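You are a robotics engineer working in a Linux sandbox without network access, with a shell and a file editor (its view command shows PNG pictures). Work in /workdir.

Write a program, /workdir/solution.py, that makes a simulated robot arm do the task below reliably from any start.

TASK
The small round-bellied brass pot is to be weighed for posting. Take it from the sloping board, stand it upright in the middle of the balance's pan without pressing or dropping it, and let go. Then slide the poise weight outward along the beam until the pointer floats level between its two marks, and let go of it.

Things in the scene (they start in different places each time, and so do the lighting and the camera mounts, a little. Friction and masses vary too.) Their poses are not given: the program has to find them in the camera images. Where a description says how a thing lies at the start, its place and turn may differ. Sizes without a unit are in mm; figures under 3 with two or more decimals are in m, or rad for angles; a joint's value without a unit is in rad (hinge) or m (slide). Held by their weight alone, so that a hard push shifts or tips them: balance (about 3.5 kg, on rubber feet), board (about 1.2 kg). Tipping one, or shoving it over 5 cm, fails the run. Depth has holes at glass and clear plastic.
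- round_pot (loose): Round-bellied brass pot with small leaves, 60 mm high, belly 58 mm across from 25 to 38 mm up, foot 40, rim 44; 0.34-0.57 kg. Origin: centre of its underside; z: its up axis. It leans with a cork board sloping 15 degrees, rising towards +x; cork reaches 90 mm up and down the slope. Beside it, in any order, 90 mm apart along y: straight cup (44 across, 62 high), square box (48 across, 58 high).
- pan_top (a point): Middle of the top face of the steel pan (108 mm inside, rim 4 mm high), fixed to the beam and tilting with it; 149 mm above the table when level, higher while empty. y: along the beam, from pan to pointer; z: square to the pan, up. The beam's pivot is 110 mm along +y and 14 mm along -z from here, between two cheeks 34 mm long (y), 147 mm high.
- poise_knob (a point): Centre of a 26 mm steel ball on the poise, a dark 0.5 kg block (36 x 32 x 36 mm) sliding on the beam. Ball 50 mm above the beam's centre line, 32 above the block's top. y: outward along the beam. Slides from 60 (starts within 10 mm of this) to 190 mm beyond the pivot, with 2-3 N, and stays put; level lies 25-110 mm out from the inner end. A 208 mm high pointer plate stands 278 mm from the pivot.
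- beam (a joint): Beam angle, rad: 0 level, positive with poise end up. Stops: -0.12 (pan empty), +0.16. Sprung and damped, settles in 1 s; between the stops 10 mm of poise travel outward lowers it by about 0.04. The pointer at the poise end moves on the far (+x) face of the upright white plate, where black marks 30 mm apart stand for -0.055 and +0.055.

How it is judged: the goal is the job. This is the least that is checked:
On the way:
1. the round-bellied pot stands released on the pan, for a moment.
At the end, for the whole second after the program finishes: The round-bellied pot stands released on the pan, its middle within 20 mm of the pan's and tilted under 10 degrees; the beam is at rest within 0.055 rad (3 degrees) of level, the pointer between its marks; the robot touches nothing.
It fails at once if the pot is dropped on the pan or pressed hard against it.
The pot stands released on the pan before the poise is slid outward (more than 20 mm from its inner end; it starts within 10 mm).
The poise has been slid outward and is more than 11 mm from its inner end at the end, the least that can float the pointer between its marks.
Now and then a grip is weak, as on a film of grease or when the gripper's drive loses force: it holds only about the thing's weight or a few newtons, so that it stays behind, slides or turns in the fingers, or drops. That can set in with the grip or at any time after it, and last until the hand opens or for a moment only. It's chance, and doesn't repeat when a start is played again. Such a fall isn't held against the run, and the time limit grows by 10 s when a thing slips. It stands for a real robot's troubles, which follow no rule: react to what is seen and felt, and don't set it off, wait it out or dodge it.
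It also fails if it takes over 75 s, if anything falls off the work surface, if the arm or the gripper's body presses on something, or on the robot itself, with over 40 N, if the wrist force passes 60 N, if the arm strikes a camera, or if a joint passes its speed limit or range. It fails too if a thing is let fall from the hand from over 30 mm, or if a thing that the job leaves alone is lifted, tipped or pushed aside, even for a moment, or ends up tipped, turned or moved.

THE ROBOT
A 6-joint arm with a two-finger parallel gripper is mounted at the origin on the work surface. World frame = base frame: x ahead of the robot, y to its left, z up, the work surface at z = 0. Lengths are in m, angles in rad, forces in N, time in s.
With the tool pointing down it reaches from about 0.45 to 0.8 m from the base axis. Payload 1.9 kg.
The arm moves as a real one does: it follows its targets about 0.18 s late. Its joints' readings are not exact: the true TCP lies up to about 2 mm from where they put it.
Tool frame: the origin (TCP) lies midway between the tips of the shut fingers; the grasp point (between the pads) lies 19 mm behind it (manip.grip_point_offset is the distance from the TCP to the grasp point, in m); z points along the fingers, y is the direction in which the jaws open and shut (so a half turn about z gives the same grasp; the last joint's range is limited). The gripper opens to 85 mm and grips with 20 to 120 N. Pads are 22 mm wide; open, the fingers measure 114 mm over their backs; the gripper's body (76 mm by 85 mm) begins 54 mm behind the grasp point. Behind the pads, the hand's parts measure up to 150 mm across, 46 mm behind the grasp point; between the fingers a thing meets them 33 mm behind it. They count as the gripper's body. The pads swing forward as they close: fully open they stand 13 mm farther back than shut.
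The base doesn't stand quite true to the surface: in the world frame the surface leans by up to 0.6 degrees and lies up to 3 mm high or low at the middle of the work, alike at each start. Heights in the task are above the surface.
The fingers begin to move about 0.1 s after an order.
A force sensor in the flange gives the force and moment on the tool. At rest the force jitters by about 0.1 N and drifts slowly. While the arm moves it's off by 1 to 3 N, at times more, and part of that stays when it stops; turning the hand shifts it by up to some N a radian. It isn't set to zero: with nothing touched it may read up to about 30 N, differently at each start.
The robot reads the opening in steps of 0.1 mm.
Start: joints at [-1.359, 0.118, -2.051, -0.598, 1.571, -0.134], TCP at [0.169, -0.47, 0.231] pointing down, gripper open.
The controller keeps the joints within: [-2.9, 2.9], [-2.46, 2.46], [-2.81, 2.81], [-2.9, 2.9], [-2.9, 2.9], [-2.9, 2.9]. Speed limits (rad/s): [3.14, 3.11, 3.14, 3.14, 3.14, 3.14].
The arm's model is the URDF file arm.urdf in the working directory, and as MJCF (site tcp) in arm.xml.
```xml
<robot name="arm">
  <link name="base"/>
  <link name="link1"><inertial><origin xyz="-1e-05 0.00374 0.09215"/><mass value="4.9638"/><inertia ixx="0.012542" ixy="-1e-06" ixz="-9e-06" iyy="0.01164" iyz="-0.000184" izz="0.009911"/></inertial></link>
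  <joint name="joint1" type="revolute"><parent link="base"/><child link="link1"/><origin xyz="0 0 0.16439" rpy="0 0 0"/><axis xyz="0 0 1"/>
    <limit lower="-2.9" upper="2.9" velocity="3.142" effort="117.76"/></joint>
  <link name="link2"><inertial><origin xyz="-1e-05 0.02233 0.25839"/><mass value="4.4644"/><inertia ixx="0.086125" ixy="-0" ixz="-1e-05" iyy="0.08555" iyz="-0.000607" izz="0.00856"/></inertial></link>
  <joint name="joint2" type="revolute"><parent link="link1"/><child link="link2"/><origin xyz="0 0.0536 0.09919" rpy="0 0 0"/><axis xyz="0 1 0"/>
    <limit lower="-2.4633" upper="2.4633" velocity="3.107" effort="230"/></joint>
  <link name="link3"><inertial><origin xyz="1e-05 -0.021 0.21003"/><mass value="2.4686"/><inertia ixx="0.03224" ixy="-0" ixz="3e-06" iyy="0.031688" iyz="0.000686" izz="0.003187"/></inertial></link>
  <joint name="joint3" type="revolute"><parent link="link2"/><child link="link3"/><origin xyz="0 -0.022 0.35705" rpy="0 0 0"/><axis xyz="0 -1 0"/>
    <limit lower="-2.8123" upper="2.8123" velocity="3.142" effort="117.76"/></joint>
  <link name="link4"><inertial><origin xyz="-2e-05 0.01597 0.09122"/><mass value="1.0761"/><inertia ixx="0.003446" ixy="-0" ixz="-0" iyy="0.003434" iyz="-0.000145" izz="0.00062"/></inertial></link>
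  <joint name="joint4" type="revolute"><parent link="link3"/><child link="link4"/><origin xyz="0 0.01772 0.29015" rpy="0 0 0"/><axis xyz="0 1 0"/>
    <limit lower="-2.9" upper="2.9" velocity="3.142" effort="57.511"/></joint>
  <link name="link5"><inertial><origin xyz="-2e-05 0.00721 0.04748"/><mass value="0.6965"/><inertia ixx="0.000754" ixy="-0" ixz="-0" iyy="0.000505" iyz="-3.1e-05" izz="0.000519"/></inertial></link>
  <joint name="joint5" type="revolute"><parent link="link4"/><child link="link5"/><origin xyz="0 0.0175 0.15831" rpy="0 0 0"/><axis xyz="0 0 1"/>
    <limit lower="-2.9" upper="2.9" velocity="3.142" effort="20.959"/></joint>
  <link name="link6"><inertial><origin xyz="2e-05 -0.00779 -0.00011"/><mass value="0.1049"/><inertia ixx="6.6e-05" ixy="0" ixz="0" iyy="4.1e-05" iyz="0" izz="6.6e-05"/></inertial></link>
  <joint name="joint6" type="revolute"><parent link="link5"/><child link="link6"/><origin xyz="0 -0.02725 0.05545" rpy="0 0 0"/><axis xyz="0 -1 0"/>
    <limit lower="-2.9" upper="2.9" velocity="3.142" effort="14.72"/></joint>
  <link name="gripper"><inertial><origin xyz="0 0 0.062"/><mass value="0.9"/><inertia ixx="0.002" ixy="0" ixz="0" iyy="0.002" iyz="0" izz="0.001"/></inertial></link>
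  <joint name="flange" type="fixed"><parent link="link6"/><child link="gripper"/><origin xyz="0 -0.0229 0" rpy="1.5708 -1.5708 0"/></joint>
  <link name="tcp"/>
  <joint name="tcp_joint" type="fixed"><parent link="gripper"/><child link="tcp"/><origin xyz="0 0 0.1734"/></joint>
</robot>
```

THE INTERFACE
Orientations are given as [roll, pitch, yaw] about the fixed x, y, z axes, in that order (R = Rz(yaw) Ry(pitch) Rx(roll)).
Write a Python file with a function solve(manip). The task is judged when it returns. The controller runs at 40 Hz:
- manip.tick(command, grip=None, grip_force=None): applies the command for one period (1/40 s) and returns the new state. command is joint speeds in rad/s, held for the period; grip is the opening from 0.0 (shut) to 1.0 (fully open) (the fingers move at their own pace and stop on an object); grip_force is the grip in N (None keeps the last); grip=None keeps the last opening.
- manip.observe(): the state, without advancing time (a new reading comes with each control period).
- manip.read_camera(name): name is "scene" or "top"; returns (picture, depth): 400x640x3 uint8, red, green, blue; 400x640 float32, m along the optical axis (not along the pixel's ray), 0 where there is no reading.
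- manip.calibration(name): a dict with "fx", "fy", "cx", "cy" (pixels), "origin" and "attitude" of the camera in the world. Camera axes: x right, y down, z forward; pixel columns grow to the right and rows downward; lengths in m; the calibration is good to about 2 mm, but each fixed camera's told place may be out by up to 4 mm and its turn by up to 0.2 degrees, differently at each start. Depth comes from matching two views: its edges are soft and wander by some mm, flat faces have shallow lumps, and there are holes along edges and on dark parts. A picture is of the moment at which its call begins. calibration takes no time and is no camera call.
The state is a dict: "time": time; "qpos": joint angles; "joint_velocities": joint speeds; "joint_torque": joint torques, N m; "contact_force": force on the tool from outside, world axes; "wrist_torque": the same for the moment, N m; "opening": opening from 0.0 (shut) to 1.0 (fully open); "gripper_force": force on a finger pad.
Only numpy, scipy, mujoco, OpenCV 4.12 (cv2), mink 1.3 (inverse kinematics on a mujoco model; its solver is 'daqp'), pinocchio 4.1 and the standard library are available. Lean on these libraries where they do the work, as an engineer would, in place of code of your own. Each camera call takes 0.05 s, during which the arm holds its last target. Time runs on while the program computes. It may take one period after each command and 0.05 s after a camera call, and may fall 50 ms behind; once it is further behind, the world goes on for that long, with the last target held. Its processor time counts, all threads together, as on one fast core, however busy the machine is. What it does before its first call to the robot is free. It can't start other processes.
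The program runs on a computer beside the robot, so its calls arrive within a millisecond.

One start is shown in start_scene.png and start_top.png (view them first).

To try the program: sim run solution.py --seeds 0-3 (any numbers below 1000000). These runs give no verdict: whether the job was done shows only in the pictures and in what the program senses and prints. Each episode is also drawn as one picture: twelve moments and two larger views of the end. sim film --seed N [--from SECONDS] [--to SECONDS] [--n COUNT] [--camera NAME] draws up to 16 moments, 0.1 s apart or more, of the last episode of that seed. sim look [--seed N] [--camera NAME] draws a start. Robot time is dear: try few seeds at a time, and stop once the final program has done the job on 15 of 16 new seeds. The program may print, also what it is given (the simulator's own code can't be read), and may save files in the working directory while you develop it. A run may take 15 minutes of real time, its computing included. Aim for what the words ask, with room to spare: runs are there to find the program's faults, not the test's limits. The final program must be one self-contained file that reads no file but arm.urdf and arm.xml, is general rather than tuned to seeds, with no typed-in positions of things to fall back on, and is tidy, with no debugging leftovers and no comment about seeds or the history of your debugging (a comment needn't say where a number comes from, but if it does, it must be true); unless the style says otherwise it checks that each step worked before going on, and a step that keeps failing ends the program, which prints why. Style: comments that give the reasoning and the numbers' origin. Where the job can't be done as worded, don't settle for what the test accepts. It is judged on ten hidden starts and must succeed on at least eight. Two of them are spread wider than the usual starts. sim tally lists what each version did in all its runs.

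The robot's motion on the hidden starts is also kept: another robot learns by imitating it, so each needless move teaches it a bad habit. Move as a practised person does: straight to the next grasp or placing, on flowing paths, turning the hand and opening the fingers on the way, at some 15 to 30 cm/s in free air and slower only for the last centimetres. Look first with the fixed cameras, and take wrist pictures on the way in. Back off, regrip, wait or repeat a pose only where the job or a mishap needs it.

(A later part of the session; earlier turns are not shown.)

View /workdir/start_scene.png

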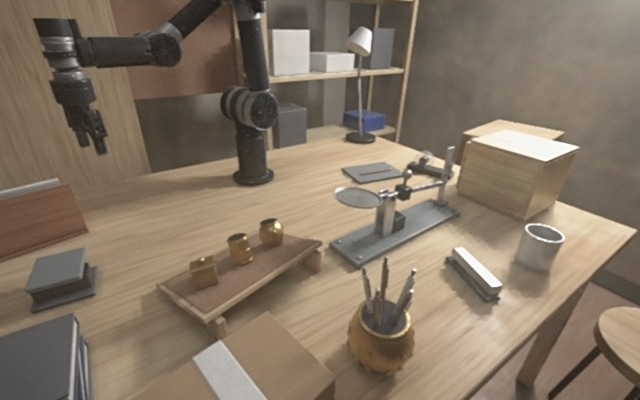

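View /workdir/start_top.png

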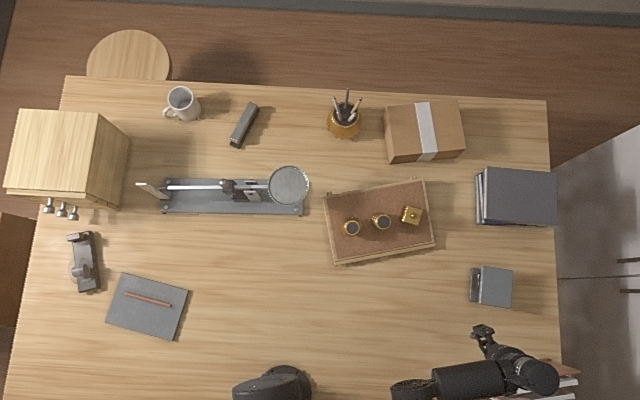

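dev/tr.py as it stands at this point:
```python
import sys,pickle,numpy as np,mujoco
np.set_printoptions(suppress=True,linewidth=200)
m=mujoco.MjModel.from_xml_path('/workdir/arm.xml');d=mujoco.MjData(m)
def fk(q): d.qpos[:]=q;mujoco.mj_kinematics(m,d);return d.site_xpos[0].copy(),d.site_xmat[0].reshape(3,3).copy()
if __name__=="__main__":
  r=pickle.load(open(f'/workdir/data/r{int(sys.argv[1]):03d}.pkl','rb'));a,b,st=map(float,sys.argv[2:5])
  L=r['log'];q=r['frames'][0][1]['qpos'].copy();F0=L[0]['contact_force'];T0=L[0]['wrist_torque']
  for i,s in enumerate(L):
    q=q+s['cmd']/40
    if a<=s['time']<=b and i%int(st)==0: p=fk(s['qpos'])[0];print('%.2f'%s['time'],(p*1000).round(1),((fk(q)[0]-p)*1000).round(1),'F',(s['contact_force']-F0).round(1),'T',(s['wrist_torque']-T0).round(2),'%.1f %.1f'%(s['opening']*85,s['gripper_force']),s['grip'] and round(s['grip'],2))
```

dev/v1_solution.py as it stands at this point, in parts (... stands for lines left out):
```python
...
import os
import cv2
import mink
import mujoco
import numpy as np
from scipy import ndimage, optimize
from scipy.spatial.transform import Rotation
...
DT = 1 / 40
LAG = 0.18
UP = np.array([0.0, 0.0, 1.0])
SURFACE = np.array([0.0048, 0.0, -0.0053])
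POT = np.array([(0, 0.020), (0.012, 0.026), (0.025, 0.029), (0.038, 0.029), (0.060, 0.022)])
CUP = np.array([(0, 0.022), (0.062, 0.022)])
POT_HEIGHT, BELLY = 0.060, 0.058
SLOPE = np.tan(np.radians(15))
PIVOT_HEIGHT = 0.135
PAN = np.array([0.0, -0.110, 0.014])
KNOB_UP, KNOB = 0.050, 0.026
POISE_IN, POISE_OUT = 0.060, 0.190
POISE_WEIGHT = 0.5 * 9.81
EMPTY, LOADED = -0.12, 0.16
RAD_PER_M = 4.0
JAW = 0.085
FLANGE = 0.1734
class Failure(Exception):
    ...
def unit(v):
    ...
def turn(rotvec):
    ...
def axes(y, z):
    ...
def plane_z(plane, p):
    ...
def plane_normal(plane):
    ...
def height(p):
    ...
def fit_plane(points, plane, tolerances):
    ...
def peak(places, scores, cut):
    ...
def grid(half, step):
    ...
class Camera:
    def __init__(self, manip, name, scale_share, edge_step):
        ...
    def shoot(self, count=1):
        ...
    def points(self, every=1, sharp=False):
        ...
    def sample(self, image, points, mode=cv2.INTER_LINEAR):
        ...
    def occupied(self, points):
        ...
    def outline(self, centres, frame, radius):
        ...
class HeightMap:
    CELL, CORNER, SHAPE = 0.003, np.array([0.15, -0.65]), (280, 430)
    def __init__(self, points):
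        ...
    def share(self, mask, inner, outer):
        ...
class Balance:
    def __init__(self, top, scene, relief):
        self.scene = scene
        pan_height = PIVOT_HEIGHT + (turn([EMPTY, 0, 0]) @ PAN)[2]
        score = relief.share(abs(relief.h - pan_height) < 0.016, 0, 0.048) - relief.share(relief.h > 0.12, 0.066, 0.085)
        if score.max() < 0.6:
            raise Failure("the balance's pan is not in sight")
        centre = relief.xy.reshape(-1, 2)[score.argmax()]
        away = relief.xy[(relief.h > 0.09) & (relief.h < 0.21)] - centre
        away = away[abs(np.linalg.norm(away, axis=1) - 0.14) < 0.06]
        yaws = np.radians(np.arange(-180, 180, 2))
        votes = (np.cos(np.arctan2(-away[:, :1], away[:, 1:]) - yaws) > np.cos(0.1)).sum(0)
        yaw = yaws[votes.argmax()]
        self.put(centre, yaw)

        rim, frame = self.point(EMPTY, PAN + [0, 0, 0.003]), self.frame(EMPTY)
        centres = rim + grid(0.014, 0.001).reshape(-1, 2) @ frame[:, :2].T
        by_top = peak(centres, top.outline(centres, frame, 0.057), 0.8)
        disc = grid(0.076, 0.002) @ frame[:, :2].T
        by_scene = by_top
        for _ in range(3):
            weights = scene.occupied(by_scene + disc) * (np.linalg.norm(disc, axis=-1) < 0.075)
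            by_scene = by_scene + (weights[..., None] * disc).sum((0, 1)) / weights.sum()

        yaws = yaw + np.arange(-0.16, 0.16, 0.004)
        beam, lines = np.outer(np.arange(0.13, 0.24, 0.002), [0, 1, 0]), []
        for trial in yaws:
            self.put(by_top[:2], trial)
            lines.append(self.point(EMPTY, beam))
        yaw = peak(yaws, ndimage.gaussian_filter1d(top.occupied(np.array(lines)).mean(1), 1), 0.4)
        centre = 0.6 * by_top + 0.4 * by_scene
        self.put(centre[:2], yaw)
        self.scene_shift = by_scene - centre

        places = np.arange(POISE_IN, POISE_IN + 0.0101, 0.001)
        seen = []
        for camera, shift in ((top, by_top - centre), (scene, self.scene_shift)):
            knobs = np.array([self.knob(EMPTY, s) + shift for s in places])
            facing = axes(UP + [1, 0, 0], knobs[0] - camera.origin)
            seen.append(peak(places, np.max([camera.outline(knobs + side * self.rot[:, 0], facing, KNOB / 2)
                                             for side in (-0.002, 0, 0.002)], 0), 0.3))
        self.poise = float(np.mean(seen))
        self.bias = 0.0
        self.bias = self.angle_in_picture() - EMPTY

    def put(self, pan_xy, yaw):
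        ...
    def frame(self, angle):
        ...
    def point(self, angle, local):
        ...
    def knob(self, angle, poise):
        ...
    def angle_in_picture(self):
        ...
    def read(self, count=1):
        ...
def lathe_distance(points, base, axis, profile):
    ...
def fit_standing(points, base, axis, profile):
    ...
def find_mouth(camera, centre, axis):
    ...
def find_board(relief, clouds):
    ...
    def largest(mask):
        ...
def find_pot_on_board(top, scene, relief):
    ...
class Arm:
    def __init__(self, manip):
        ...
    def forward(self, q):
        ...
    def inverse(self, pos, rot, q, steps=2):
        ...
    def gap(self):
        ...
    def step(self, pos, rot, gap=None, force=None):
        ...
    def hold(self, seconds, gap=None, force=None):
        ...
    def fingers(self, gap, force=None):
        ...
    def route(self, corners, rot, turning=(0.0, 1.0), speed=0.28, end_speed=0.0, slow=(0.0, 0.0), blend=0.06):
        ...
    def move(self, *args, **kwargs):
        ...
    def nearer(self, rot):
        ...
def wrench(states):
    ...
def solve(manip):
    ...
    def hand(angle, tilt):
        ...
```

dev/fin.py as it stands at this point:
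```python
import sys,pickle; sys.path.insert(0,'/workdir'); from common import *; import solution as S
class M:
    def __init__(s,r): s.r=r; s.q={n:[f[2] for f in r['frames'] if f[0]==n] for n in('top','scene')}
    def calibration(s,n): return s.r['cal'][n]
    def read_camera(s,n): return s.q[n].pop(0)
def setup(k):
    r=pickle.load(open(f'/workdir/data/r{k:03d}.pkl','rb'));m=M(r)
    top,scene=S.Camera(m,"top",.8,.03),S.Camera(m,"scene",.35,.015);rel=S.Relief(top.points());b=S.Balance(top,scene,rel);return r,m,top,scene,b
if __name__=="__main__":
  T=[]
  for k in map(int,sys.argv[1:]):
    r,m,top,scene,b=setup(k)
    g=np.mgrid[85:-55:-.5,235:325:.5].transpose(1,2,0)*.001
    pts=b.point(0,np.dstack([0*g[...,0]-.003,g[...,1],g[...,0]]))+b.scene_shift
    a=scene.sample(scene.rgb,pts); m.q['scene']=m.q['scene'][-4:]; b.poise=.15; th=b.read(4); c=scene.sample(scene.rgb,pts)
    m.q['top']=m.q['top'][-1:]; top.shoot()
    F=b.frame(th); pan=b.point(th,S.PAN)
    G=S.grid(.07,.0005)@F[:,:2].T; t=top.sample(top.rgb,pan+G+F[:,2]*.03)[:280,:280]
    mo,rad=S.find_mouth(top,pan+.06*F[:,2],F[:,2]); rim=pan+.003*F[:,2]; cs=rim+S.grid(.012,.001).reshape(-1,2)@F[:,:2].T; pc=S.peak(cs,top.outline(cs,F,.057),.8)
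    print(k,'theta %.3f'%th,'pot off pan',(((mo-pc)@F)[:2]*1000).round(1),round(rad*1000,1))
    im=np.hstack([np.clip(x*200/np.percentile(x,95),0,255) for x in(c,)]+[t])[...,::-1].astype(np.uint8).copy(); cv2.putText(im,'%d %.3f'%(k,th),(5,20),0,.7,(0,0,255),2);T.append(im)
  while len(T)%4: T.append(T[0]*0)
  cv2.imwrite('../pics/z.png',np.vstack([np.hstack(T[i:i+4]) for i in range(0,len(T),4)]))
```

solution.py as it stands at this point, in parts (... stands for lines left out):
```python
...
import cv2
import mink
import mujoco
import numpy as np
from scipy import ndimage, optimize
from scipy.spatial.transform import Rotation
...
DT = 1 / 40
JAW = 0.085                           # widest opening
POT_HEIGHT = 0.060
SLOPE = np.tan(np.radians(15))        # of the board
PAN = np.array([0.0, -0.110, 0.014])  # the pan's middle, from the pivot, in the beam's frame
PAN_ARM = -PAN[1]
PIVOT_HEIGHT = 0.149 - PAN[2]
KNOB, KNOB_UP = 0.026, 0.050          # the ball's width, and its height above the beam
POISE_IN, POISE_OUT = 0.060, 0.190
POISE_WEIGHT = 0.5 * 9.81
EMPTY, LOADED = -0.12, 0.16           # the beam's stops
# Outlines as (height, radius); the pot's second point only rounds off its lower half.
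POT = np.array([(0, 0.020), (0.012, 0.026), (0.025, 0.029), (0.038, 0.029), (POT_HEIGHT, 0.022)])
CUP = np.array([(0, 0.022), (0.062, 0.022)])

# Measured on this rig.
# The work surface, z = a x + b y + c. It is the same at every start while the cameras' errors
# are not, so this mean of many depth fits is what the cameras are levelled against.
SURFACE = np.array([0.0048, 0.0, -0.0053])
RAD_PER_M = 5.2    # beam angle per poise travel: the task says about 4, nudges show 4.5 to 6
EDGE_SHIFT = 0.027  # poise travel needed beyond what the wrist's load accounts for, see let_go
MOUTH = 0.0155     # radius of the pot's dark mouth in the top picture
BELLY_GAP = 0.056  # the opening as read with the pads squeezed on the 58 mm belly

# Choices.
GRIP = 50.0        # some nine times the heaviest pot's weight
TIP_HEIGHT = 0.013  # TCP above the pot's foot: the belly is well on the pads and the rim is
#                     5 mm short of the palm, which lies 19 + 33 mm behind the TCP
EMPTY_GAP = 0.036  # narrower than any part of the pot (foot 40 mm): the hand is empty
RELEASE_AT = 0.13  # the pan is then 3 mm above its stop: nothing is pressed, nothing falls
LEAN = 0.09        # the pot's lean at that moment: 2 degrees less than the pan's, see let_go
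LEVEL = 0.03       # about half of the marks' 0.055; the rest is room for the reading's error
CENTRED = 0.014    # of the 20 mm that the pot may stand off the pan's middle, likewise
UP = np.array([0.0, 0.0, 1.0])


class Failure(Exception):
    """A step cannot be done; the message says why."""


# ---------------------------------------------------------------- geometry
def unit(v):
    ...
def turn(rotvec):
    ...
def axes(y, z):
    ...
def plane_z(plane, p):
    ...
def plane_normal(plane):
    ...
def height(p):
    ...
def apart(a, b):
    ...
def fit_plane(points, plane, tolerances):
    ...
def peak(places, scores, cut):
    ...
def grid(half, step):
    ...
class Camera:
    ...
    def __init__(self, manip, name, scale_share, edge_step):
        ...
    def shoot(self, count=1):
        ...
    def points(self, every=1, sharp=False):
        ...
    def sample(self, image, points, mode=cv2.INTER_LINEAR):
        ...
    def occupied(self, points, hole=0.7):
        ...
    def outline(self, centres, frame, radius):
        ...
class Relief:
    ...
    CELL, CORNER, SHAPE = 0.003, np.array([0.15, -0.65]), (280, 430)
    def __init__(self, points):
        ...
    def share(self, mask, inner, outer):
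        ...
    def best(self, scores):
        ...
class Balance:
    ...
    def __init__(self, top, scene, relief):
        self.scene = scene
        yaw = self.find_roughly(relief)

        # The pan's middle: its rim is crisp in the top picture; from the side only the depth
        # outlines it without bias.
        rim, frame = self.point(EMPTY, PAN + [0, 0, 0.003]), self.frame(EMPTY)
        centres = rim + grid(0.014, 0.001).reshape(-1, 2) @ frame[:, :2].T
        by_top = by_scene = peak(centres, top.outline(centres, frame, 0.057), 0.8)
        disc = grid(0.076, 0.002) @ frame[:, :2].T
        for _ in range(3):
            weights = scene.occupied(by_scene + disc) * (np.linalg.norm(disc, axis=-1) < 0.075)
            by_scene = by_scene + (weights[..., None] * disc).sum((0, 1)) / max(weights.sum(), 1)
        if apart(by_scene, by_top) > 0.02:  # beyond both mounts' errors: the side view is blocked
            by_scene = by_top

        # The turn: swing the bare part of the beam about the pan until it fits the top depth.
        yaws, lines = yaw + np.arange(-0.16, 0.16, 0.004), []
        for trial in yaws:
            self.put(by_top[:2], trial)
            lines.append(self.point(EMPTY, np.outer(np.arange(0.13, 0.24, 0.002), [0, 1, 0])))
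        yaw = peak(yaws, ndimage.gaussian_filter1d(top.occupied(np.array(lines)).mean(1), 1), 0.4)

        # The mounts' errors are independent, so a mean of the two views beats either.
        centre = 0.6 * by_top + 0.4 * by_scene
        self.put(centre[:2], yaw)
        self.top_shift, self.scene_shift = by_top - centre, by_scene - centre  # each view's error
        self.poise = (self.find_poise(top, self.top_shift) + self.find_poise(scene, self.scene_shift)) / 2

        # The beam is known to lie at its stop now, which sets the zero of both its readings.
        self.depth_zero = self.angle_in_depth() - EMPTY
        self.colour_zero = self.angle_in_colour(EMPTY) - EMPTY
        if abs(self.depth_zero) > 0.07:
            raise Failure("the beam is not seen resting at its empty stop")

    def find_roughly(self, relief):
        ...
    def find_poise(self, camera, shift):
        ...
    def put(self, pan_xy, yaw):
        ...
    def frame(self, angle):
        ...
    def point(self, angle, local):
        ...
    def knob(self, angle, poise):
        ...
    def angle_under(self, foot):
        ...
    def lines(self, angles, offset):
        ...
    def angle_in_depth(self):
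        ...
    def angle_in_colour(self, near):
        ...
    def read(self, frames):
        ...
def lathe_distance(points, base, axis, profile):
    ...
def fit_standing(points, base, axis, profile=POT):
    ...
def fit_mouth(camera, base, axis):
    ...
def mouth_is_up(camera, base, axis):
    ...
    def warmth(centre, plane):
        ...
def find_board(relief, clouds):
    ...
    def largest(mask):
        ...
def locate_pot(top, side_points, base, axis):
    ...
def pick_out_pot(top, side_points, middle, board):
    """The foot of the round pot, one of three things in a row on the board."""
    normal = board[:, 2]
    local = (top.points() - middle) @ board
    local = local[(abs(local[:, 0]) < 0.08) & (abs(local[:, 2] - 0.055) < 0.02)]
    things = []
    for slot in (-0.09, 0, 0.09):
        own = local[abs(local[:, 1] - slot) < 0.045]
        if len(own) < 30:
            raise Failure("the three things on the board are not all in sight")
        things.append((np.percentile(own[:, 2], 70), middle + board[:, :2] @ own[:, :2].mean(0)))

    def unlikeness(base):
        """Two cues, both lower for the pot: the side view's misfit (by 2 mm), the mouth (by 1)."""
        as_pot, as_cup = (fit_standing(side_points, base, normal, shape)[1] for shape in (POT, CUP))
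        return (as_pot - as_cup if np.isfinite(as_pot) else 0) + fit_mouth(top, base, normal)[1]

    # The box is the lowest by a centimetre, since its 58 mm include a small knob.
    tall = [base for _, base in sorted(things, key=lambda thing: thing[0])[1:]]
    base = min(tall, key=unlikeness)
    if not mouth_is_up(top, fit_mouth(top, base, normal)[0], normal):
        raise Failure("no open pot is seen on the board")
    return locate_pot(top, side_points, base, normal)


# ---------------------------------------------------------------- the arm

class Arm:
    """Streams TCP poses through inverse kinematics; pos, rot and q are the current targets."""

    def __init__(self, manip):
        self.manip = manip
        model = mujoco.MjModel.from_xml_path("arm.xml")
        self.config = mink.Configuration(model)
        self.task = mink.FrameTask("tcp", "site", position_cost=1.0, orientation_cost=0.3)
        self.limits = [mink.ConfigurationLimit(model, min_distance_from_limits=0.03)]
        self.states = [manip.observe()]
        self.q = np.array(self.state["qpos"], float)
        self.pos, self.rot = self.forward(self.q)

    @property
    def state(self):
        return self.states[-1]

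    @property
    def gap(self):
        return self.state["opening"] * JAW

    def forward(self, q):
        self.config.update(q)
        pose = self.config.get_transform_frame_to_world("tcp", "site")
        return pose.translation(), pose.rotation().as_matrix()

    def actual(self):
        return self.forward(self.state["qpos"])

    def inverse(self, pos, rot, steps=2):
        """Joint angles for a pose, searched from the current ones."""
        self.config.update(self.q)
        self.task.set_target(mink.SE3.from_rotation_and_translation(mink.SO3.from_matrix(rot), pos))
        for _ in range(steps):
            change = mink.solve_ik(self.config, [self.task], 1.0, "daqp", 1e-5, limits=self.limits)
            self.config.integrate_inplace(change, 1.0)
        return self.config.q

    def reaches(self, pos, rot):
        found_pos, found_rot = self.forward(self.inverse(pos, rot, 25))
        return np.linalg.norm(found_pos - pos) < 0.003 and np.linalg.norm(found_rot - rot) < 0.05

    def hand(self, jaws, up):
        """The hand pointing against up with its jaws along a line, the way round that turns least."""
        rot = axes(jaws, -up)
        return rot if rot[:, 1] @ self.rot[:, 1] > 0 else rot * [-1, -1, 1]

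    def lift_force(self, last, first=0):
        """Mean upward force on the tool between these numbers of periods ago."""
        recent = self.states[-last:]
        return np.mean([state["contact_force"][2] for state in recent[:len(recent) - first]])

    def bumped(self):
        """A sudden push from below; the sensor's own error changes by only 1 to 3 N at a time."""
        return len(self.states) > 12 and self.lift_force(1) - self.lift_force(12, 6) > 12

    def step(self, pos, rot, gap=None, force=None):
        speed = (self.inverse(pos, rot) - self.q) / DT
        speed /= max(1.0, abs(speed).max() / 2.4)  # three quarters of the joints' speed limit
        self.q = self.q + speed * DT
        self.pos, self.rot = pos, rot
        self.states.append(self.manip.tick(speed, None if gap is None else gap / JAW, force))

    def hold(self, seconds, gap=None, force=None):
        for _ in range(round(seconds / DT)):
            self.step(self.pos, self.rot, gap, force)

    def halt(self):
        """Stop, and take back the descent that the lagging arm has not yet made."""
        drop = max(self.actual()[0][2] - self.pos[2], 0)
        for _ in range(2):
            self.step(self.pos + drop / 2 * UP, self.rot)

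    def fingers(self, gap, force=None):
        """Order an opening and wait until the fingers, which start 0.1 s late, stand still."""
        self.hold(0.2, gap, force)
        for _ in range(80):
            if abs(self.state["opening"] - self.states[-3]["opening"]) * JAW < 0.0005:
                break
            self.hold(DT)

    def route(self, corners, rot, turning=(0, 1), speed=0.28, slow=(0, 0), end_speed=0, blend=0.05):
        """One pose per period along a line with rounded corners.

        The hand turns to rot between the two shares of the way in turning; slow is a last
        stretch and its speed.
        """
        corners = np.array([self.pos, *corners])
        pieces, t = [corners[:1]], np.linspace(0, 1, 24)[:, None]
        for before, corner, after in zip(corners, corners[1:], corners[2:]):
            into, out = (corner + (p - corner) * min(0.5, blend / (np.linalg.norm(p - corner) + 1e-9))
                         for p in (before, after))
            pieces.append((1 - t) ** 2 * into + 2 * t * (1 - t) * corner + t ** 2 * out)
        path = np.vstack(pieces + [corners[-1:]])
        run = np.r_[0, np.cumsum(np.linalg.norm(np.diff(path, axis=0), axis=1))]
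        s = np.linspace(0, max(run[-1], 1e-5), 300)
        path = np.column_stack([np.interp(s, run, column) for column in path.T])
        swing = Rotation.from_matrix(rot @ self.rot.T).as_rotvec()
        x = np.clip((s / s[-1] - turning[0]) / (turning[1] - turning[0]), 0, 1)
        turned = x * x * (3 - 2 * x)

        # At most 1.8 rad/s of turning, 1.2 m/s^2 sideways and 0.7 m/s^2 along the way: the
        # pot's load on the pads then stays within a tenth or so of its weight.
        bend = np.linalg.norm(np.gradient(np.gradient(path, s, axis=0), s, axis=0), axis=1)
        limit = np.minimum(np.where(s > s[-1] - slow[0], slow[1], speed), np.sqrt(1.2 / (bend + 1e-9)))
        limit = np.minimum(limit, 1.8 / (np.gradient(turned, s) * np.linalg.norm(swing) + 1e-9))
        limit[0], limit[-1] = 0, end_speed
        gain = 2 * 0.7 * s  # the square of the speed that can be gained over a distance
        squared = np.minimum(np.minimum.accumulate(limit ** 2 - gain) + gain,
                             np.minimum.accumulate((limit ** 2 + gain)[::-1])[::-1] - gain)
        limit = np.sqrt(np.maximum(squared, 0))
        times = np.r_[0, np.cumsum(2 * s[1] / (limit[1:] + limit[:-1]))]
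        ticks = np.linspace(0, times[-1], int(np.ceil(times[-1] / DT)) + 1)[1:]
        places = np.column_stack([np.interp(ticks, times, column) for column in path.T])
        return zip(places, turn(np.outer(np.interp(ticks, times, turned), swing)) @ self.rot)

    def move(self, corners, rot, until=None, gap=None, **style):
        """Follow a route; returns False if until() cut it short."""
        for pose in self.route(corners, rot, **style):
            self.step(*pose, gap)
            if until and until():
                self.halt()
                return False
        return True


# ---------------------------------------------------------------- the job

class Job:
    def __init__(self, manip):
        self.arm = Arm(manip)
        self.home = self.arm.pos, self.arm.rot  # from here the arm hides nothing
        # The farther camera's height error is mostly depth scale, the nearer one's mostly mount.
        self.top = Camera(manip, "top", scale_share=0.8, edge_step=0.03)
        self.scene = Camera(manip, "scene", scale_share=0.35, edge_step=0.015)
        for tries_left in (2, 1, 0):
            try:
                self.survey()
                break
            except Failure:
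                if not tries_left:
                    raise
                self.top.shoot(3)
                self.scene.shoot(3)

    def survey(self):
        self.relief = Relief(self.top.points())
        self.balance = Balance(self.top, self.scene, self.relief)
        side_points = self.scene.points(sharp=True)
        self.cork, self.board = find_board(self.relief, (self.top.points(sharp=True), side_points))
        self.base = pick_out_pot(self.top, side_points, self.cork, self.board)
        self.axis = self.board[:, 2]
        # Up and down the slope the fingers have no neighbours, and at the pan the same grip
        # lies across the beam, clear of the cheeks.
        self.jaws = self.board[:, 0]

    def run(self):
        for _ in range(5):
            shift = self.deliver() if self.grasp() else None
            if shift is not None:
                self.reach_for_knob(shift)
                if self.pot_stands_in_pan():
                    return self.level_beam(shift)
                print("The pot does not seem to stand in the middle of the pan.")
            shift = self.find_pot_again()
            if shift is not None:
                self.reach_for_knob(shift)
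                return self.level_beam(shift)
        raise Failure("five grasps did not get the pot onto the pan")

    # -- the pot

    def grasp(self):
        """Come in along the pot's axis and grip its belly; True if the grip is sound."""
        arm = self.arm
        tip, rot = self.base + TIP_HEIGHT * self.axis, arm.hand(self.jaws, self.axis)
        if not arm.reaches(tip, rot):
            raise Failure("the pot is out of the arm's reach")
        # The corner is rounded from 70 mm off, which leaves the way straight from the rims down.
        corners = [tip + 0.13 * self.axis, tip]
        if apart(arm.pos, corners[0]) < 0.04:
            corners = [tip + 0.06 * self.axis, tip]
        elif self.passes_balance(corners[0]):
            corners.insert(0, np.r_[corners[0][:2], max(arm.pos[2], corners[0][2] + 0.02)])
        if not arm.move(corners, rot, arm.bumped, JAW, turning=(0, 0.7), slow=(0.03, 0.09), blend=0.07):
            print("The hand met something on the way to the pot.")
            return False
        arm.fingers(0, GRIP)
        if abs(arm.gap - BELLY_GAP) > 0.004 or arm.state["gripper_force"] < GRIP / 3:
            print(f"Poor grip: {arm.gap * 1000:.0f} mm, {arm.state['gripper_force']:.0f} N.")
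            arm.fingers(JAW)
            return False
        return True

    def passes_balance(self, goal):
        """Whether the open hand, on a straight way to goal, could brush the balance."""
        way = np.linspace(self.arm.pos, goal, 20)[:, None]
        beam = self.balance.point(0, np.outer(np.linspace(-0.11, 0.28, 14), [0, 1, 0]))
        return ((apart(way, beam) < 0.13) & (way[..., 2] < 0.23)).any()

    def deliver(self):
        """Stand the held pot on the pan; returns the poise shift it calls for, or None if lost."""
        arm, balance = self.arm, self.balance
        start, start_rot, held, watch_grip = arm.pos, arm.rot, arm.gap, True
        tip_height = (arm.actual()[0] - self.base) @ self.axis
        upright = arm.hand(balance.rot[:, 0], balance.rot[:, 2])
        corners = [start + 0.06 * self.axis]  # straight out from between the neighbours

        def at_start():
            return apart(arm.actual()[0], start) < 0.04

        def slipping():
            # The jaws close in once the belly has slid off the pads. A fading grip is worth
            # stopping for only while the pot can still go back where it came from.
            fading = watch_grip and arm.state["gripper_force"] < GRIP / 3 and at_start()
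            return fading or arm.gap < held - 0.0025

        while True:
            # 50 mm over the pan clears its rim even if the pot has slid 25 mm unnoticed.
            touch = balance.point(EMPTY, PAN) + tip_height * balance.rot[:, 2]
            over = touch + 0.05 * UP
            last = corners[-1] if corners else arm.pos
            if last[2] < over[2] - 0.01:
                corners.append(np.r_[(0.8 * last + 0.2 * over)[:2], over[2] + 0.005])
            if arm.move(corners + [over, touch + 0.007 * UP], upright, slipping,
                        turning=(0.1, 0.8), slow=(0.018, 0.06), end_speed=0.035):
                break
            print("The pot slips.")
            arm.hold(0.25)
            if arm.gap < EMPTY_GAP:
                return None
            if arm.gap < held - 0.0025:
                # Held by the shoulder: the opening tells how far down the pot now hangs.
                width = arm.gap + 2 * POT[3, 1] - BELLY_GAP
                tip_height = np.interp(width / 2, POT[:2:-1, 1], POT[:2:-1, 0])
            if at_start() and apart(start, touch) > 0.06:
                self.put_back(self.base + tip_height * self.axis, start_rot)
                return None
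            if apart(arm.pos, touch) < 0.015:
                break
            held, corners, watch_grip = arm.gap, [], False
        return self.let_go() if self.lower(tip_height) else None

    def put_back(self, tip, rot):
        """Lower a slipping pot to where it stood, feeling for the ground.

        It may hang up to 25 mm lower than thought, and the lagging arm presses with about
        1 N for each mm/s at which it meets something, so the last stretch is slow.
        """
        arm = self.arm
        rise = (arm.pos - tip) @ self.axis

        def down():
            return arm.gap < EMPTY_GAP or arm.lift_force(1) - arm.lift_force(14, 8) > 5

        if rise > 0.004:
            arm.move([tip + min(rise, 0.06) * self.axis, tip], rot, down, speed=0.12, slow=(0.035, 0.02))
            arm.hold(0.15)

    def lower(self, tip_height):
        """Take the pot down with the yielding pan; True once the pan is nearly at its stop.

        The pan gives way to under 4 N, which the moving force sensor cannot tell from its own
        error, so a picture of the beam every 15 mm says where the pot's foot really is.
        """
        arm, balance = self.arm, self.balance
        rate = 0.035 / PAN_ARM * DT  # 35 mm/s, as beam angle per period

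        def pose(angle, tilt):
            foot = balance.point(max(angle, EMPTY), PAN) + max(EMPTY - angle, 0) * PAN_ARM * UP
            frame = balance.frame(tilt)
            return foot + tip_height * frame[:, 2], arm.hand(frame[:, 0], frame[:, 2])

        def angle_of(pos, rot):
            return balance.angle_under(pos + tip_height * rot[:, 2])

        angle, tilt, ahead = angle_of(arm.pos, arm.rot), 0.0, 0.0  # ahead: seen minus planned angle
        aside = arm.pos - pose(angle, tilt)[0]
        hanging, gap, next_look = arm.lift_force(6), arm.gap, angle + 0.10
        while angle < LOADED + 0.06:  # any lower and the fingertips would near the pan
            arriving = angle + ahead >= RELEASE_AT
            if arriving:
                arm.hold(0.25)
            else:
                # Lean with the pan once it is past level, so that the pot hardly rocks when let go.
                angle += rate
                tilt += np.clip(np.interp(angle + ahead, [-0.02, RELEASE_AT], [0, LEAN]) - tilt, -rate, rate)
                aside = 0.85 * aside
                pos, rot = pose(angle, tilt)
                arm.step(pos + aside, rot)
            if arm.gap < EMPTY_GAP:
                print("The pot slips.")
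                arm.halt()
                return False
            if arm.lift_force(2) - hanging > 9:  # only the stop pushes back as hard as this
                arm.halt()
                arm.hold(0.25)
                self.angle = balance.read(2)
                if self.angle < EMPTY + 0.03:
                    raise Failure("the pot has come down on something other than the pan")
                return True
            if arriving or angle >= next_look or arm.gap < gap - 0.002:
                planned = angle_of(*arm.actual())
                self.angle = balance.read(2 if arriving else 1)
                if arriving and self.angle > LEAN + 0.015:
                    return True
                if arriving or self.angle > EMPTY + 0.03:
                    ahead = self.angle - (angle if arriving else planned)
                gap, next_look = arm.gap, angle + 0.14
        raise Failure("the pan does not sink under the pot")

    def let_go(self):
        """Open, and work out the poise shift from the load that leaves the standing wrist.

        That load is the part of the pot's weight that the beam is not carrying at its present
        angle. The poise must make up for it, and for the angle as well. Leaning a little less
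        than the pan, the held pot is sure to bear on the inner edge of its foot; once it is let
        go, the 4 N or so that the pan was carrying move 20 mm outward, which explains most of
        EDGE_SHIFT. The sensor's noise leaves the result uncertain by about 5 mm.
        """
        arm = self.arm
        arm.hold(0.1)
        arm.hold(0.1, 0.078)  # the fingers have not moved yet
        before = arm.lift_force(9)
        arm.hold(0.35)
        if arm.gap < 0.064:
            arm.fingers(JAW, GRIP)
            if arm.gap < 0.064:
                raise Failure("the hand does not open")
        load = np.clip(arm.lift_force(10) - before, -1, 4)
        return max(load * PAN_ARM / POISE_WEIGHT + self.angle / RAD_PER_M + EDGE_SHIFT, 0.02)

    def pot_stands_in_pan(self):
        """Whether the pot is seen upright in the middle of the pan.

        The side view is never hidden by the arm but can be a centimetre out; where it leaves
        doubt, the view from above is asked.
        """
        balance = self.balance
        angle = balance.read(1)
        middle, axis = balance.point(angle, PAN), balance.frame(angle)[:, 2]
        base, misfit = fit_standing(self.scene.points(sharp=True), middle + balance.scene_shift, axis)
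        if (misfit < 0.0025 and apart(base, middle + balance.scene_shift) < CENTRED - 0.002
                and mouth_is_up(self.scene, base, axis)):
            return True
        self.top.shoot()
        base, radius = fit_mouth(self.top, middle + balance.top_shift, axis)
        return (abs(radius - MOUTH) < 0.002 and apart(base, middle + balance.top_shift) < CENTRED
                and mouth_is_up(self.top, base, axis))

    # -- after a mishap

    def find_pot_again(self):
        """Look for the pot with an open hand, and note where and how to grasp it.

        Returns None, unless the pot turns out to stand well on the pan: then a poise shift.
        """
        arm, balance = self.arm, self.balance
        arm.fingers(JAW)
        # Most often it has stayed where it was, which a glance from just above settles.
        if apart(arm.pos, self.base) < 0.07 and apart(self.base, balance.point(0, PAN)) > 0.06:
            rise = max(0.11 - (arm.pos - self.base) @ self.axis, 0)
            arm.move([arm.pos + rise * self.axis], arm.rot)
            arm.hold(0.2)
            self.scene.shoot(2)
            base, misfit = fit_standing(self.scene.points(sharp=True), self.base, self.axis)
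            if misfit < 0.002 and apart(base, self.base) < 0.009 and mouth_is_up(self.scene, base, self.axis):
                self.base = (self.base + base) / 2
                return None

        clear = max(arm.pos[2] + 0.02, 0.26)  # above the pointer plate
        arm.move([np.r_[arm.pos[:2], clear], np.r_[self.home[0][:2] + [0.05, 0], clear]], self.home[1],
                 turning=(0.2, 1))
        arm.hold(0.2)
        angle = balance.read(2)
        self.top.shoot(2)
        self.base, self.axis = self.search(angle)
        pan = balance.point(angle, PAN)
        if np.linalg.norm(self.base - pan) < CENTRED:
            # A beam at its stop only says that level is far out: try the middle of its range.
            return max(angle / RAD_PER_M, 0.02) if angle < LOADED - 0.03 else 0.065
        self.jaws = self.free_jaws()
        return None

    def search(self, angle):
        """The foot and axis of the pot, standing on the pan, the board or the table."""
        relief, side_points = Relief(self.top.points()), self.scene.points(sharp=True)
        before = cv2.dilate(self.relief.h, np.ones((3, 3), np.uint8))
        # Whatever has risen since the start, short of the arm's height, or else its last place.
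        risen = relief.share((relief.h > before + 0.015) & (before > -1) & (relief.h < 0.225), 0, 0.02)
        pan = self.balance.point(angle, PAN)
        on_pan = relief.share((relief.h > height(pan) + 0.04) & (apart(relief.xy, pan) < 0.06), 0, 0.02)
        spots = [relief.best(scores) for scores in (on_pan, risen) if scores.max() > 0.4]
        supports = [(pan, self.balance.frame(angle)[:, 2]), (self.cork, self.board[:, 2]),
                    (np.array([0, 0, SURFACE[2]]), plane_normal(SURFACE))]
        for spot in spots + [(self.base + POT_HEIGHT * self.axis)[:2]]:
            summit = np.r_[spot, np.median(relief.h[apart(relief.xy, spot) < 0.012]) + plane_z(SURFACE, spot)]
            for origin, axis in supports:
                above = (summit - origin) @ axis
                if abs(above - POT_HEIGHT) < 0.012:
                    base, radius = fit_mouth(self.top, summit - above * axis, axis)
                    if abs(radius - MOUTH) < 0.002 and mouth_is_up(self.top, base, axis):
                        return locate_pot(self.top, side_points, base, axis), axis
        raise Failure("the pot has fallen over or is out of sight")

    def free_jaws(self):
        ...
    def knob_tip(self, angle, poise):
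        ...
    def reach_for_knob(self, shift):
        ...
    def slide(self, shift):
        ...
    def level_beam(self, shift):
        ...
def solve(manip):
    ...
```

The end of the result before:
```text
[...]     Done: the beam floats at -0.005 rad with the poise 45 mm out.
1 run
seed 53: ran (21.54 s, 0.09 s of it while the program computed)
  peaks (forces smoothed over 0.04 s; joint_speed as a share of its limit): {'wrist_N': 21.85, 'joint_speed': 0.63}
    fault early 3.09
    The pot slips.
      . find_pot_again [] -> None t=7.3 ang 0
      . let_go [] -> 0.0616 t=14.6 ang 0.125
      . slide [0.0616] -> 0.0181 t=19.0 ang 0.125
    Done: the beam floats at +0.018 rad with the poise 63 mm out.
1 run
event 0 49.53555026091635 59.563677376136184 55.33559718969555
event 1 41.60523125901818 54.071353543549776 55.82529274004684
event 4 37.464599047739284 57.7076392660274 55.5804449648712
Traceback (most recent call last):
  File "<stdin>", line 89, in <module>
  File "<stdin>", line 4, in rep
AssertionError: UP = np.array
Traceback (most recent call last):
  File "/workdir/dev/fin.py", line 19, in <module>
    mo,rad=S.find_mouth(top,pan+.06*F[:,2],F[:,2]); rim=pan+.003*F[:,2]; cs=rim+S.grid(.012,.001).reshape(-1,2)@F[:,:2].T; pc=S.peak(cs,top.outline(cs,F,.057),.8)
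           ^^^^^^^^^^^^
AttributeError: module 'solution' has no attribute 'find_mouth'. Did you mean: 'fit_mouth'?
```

```bash
cd /workdir/dev; python tr.py 51 5.9 8.2 2; python tr.py 4 3 6.5 1 | awk '{ if ($(NF-1)!=p) print; p=$(NF-1)}' | head -30; cd ..;  python - <<'E'
s=open('solution.py').read()
def rep(a,b):
    global s
    assert s.count(a)==1,a
    s=s.replace(a,b)
a=s.index("    def run(self):"); b=s.index("    # -- the pot\n")
s=s[:a]+'''    def run(self):
        for _ in range(5):
            shift = self.deliver() if self.grasp() else None
            if shift is not None:
                self.reach_for_knob(shift)
                if self.pot_stands_in_pan():
                    return self.level_beam(shift)
                print("The pot does not seem to stand in the middle of the pan.")
            shift = self.find_pot_again()
            if shift is not None:
                self.reach_for_knob(shift)
                return self.level_beam(shift)
        raise Failure("five grasps did not get the pot onto the pan")

'''+s[b:]
a=s.index('''            print("The pot slips.")
            if at_start()'''); b=s.index("    def lower(self")
s=s[:a]+'''            print("The pot slips.")
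            arm.hold(0.25)
            if arm.gap < EMPTY_GAP:
                return None
            if arm.gap < held - 0.0025:
                # Held by the shoulder: the opening tells how far down the pot now hangs.
                width = arm.gap + 2 * POT[3, 1] - BELLY_GAP
                tip_height = np.interp(width / 2, POT[:2:-1, 1], POT[:2:-1, 0])
            if at_start() and apart(start, touch) > 0.06:
                self.put_back(self.base + tip_height * self.axis, start_rot)
                return None
            if apart(arm.pos, touch) < 0.015:
                break
            held, corners, watch_grip = arm.gap, [], False
        return self.let_go() if self.lower(tip_height) else None

    def put_back(self, tip, rot):
        """Lower a slipping pot to where it stood, feeling for the ground.

        It may hang up to 25 mm lower than thought, and the lagging arm presses with about
        1 N for each mm/s at which it meets something, so the last stretch is slow.
        """
        arm = self.arm
        rise = (arm.pos - tip) @ self.axis

        def down():
            return arm.gap < EMPTY_GAP or arm.lift_force(1) - arm.lift_force(14, 8) > 5

        if rise > 0.004:
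            arm.move([tip + min(rise, 0.06) * self.axis, tip], rot, down, speed=0.12, slow=(0.035, 0.02))
            arm.hold(0.15)

'''+s[b:]
rep("start, start_rot, held = arm.pos, arm.rot, arm.gap","start, start_rot, held, watch_grip = arm.pos, arm.rot, arm.gap, True")
rep('''            return arm.gap < held - 0.0025 or (arm.state["gripper_force"] < GRIP / 3 and at_start())''',
'''            fading = watch_grip and arm.state["gripper_force"] < GRIP / 3 and at_start()
            return fading or arm.gap < held - 0.0025''')
a=s.index("    def pot_stands_in_pan"); b=s.index("    # -- after a mishap")
s=s[:a]+'''    def pot_stands_in_pan(self):
        """Whether the pot is seen upright in the middle of the pan.

        The side view is never hidden by the arm but can be a centimetre out; where it leaves
        doubt, the view from above is asked.
        """
        balance = self.balance
        angle = balance.read(1)
        middle, axis = balance.point(angle, PAN), balance.frame(angle)[:, 2]
        base, misfit = fit_standing(self.scene.points(sharp=True), middle + balance.scene_shift, axis)
        if (misfit < 0.0025 and apart(base, middle + balance.scene_shift) < CENTRED - 0.002
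                and mouth_is_up(self.scene, base, axis)):
            return True
        self.top.shoot()
        base, radius = fit_mouth(self.top, middle + balance.top_shift, axis)
        return (abs(radius - MOUTH) < 0.002 and apart(base, middle + balance.top_shift) < CENTRED
                and mouth_is_up(self.top, base, axis))

'''+s[b:]
rep('''        self.scene_shift = by_scene - centre
        self.poise = np.mean([self.find_poise(top, by_top - centre),
                              self.find_poise(scene, self.scene_shift)])''','''        self.top_shift, self.scene_shift = by_top - centre, by_scene - centre  # each view's error
        self.poise = (self.find_poise(top, self.top_shift) + self.find_poise(scene, self.scene_shift)) / 2''')
rep("np.linalg.norm(self.base - pan) < 0.012","np.linalg.norm(self.base - pan) < CENTRED")
rep("if abs(radius - 0.0155) < 0.002 and mouth_is_up(self.top, base, axis):  # as measured","if abs(radius - MOUTH) < 0.002 and mouth_is_up(self.top, base, axis):")
rep('''BELLY_GAP =''','''MOUTH = 0.0155     # radius of the pot's dark mouth in the top picture
BELLY_GAP =''')
rep('''\nUP = np.array''','''\nCENTRED = 0.014    # of the 20 mm that the pot may stand off the pan's middle, likewise
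UP = np.array''')
open('solution.py','w').write(s)
E
cd dev; sed -i 's/mo,rad=S.find_mouth(top,pan+.06\*F\[:,2\],F\[:,2\])/mo,rad=S.fit_mouth(top,pan,F[:,2])/' fin.py; cd ..; python dev/fin.py $(seq 30 37) $(seq 40 47) 58 2>&1 | grep theta
```

```text
5.94 [ 444.3 -190.7   92. ] [  7.7   1.  -16.3] F [-0.8  0.4 -0.5] T [-0.05  0.38  0.22] 85.0 0.0 1.0
5.99 [ 445.7 -190.7   86.5] [  7.4   1.1 -15.1] F [-0.9  0.7 -0.3] T [-0.05  0.4   0.23] 85.0 0.0 1.0
6.04 [ 447.1 -190.8   81.7] [  7.2   1.1 -14.6] F [-0.2  0.2 -0.4] T [-0.06  0.38  0.24] 85.0 0.0 1.0
6.09 [ 448.5 -190.8   77.3] [  7.    1.1 -14.4] F [-0.5 -0.2  0.6] T [-0.06  0.38  0.24] 85.0 0.0 1.0
6.14 [ 449.8 -190.8   72.9] [  6.6   1.1 -13.4] F [-0.4  0.2 -0.2] T [-0.04  0.37  0.24] 85.0 0.0 1.0
6.19 [ 451.1 -190.8   68.7] [  5.8   1.1 -10.8] F [ 0.3 -0.3 -0.2] T [-0.03  0.37  0.24] 85.0 0.0 1.0
6.24 [ 452.1 -190.8   64.7] [ 4.8  1.  -7. ] F [ 0.2 -0.1 -0.3] T [-0.04  0.4   0.24] 85.0 0.0 0.0
6.29 [ 452.9 -190.7   61.6] [ 4.   1.  -3.9] F [ 0.3  0.  -0.2] T [-0.05  0.41  0.26] 85.0 0.0 0.0
6.34 [ 453.7 -190.7   59.6] [ 3.2  1.  -1.9] F [-0.2  0.1 -0.2] T [-0.05  0.4   0.25] 82.6 0.0 0.0
6.39 [ 454.5 -190.7   58.7] [ 2.4  1.  -1. ] F [-0.2  0.1 -0.4] T [-0.06  0.39  0.25] 76.1 0.0 0.0
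6.44 [ 455.3 -190.6   58.5] [ 1.6  0.9 -0.8] F [-0.4  0.2 -0.1] T [-0.04  0.39  0.24] 69.4 0.0 None
6.49 [ 456.  -190.5   58.6] [ 0.9  0.8 -1. ] F [-1.1  1.   0.7] T [0.   0.41 0.24] 62.4 0.0 None
6.54 [ 456.5 -190.5   59. ] [ 0.4  0.8 -1.3] F [-10.3   2.4  13.4] T [0.49 1.54 0.33] 55.9 50.1 None
6.59 [ 456.7 -190.5   59.1] [ 0.2  0.8 -1.4] F [-3.8  0.1  5.5] T [-0.12  0.84  0.21] 55.8 53.0 None
6.64 [ 456.8 -190.6   59.1] [-0.1  0.9 -0.4] F [-6.9  0.9  8. ] T [0.14 1.32 0.26] 55.8 53.4 None
6.69 [ 456.8 -190.6   59.1] [-0.8  0.9  2. ] F [-6.9  1.   8.2] T [0.11 1.34 0.27] 55.8 53.4 None
6.74 [ 456.8 -190.6   59.1] [-1.9  0.9  6.2] F [-0.3 -1.   0.8] T [-0.24  0.3   0.19] 55.8 53.0 None
6.79 [ 456.8 -190.6   59.6] [-3.6  0.9 11.5] F [-0.4  0.  -4. ] T [-0.05  0.56  0.23] 55.8 52.5 None
6.84 [ 456.6 -190.4   61.2] [-5.4  0.8 17.5] F [-0.3  0.4 -3.7] T [-0.05  0.52  0.21] 56.3 31.3 None
6.89 [ 455.7 -189.9   64.7] [-7.1  0.3 23.2] F [-1.1 -0.6 -4.3] T [-0.14  0.64  0.21] 56.3 27.0 None
6.94 [ 454.6 -189.1   70. ] [-7.9  0.  29.1] F [-0.4  0.6 -3.1] T [-0.04  0.63  0.23] 56.3 20.8 None
6.99 [ 453.  -188.4   76.8] [-6.8 -0.1 28.5] F [ 2.   0.7 -8.4] T [-0.05  0.48  0.24] 54.2 58.0 None
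7.04 [ 451.4 -187.9   85. ] [-5.4 -0.7 20.3] F [-0.   0.6 -3.8] T [-0.01  0.6   0.24] 54.2 53.3 None
7.09 [ 450.7 -187.8   93.6] [-5.7 -1.2 11.2] F [-0.4 -0.  -2.4] T [-0.01  0.55  0.24] 54.2 53.4 None
7.14 [ 450.4 -188.1  100.3] [-5.2 -1.2  2.4] F [-0.8 -0.2 -2.3] T [-0.01  0.5   0.23] 54.2 53.4 None
7.19 [ 449.9 -188.3  103.8] [-4.3 -1.1 -3.2] F [-0.1  0.2 -1.9] T [-0.01  0.5   0.25] 54.2 53.4 None
7.24 [ 449.  -188.4  104.3] [-3.  -0.9 -5.4] F [ 0.   0.4 -2.9] T [-0.03  0.54  0.22] 54.2 53.4 None
7.29 [ 448.1 -188.6  103.5] [-1.8 -0.8 -6.3] F [-0.3  0.4 -3.5] T [-0.02  0.56  0.23] 54.2 53.4 None
7.34 [ 447.3 -188.7  101.7] [-0.5 -0.8 -6.2] F [ 0.1 -0.2 -3.5] T [-0.04  0.54  0.22] 54.2 53.4 None
7.39 [ 446.7 -188.7   99.4] [ 0.5 -0.8 -5.6] F [-0.5  0.6 -3.7] T [-0.05  0.59  0.23] 54.2 53.4 None
7.44 [ 446.5 -188.7   97.5] [ 1.1 -0.8 -5.4] F [ 0.1 -0.2 -3.3] T [-0.05  0.57  0.26] 54.2 53.4 None
7.49 [ 446.5 -188.7   95.6] [ 1.6 -0.8 -5.1] F [ 0.6 -0.1 -3.6] T [-0.04  0.57  0.24] 54.2 53.4 None
7.54 [ 446.3 -188.6   93.6] [ 2.2 -0.9 -4.8] F [-0.8  0.1 -3.2] T [-0.06  0.56  0.22] 54.2 53.4 None
7.59 [ 446.2 -188.5   91.6] [ 2.7 -1.1 -4.5] F [-0.6  0.3 -4. ] T [-0.03  0.58  0.23] 54.2 53.4 None
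7.64 [ 446.4 -188.6   89.8] [ 3.  -1.  -4.4] F [-0.3  0.6 -3.8] T [-0.05  0.57  0.23] 54.2 53.4 None
7.69 [ 447.  -189.    88.4] [ 2.8 -0.6 -4.7] F [-0.9  0.2 -3.1] T [-0.06  0.55  0.22] 54.2 53.4 None
7.74 [ 447.7 -189.5   87.1] [ 2.5 -0.1 -5.1] F [-0.3  0.1 -3. ] T [-0.06  0.56  0.22] 54.2 53.4 None
7.79 [ 448.4 -190.    85.7] [ 2.3  0.4 -5.4] F [ 0.   0.5 -3. ] T [-0.04  0.57  0.24] 54.2 53.4 None
7.84 [ 449.  -190.4   84.3] [ 2.2  0.8 -5.6] F [-0.2  0.5 -3.8] T [-0.05  0.56  0.22] 54.2 53.4 None
7.89 [ 449.5 -190.7   82.7] [ 2.2  1.1 -5.7] F [-0.5  0.2 -3.9] T [-0.05  0.56  0.22] 54.2 53.4 None
7.94 [ 449.9 -191.    81.1] [ 2.2  1.4 -5.8] F [-0.7  0.5 -3.4] T [-0.05  0.56  0.24] 54.2 53.4 None
7.99 [ 450.3 -191.3   79.5] [ 2.2  1.7 -5.9] F [-0.2  0.6 -3.2] T [-0.05  0.54  0.22] 54.2 53.4 None
8.04 [ 450.8 -191.4   77.9] [ 2.2  1.8 -6. ] F [-0.6  0.6 -3.6] T [-0.06  0.58  0.24] 54.2 53.4 None
8.09 [ 451.4 -191.3   76.3] [ 2.1  1.7 -6. ] F [-0.8  0.3 -3.6] T [-0.03  0.56  0.22] 54.2 53.4 None
8.14 [ 452.  -191.2   74.8] [ 1.9  1.5 -6.2] F [-12.3   0.4  14.5] T [-0.04  1.87  0.2 ] 54.2 55.4 None
8.19 [ 453.4 -191.5   74.7] [0.6 1.9 0.1] F [-9.8  3.4 18.7] T [0.59 1.35 0.31] 54.2 56.2 None
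3.00 [ 539.7 -339.    62.7] [-0.7  0.8 -2.2] F [-4.6  3.5  3.9] T [0.27 0.74 0.11] 55.8 53.2 None
3.12 [ 539.7 -339.    62.6] [-1.6  0.8  1.3] F [-2.9  2.8 -0.3] T [0.08 0.54 0.06] 55.8 52.8 None
3.20 [ 539.7 -339.    62.6] [-3.4  0.9  8.2] F [-1.8  1.8 -3.4] T [0.02 0.5  0.04] 55.8 52.6 None
3.23 [ 539.7 -338.9   62.8] [-4.3  0.9 11.1] F [-1.1  2.2 -4.4] T [0.05 0.51 0.05] 55.8 52.2 None
3.25 [ 539.5 -338.8   63.3] [-5.   0.9 14.3] F [-1.3  2.2 -4.8] T [0.01 0.48 0.04] 56.2 37.5 None
3.27 [ 539.2 -338.5   64.1] [-5.7  1.  17.5] F [-0.4  1.5 -4.9] T [-0.04  0.4   0.04] 55.6 57.4 None
3.30 [ 538.7 -338.1   65.3] [-6.1  1.  20.8] F [-0.2  2.2 -6.1] T [0.06 0.49 0.06] 55.6 57.3 None
4.03 [ 532.6 -267.5  210.7] [ 3.6 44.1 17.8] F [-1.4  1.  -5.1] T [-0.03  0.35  0.04] 55.6 57.4 None
5.53 [556.5  -1.7 179.8] [-0.5 -0.2 -7.1] F [-0.8  2.4 -3.3] T [0.05 0.07 0.07] 55.6 57.5 None
6.20 [556.   -5.1 159.3] [-0.4 -1.  -5.6] F [-0.6  3.1 -1.2] T [-0.04  0.07  0.12] 55.6 57.6 None
6.40 [556.   -6.3 153.5] [-0.4 -0.3 -3. ] F [-0.2  1.9 -0.8] T [-0.1  -0.03  0.15] 55.6 57.7 None
30 theta 0.003 pot off pan [-2.1  0. ] 15.7
31 theta 0.006 pot off pan [ 3.1 -2.9] 15.9
32 theta -0.031 pot off pan [-0.1 -0.8] 15.6
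33 theta 0.011 pot off pan [ 2.4 -1.5] 15.6
34 theta -0.005 pot off pan [-1.1  0.5] 15.4
35 theta 0.014 pot off pan [ 0.9 -0.5] 15.4
36 theta 0.027 pot off pan [-0.1 -0.1] 15.7
37 theta 0.013 pot off pan [  3.6 -10.6] 15.8
40 theta -0.004 pot off pan [-1.8 -7.6] 15.6
41 theta -0.009 pot off pan [-1.3 -0.9] 15.6
42 theta 0.027 pot off pan [ 2.5 -0.7] 15.2
43 theta -0.009 pot off pan [-1.  -0.6] 15.6
44 theta -0.009 pot off pan [-1.1 -0.9] 16.2
45 theta 0.009 pot off pan [-1.8 -5.1] 15.5
46 theta 0.000 pot off pan [-0.7 -1.9] 15.8
47 theta -0.000 pot off pan [ 1.9 -0.1] 15.5
58 theta -0.007 pot off pan [ 0.3 -0.9] 14.8
```

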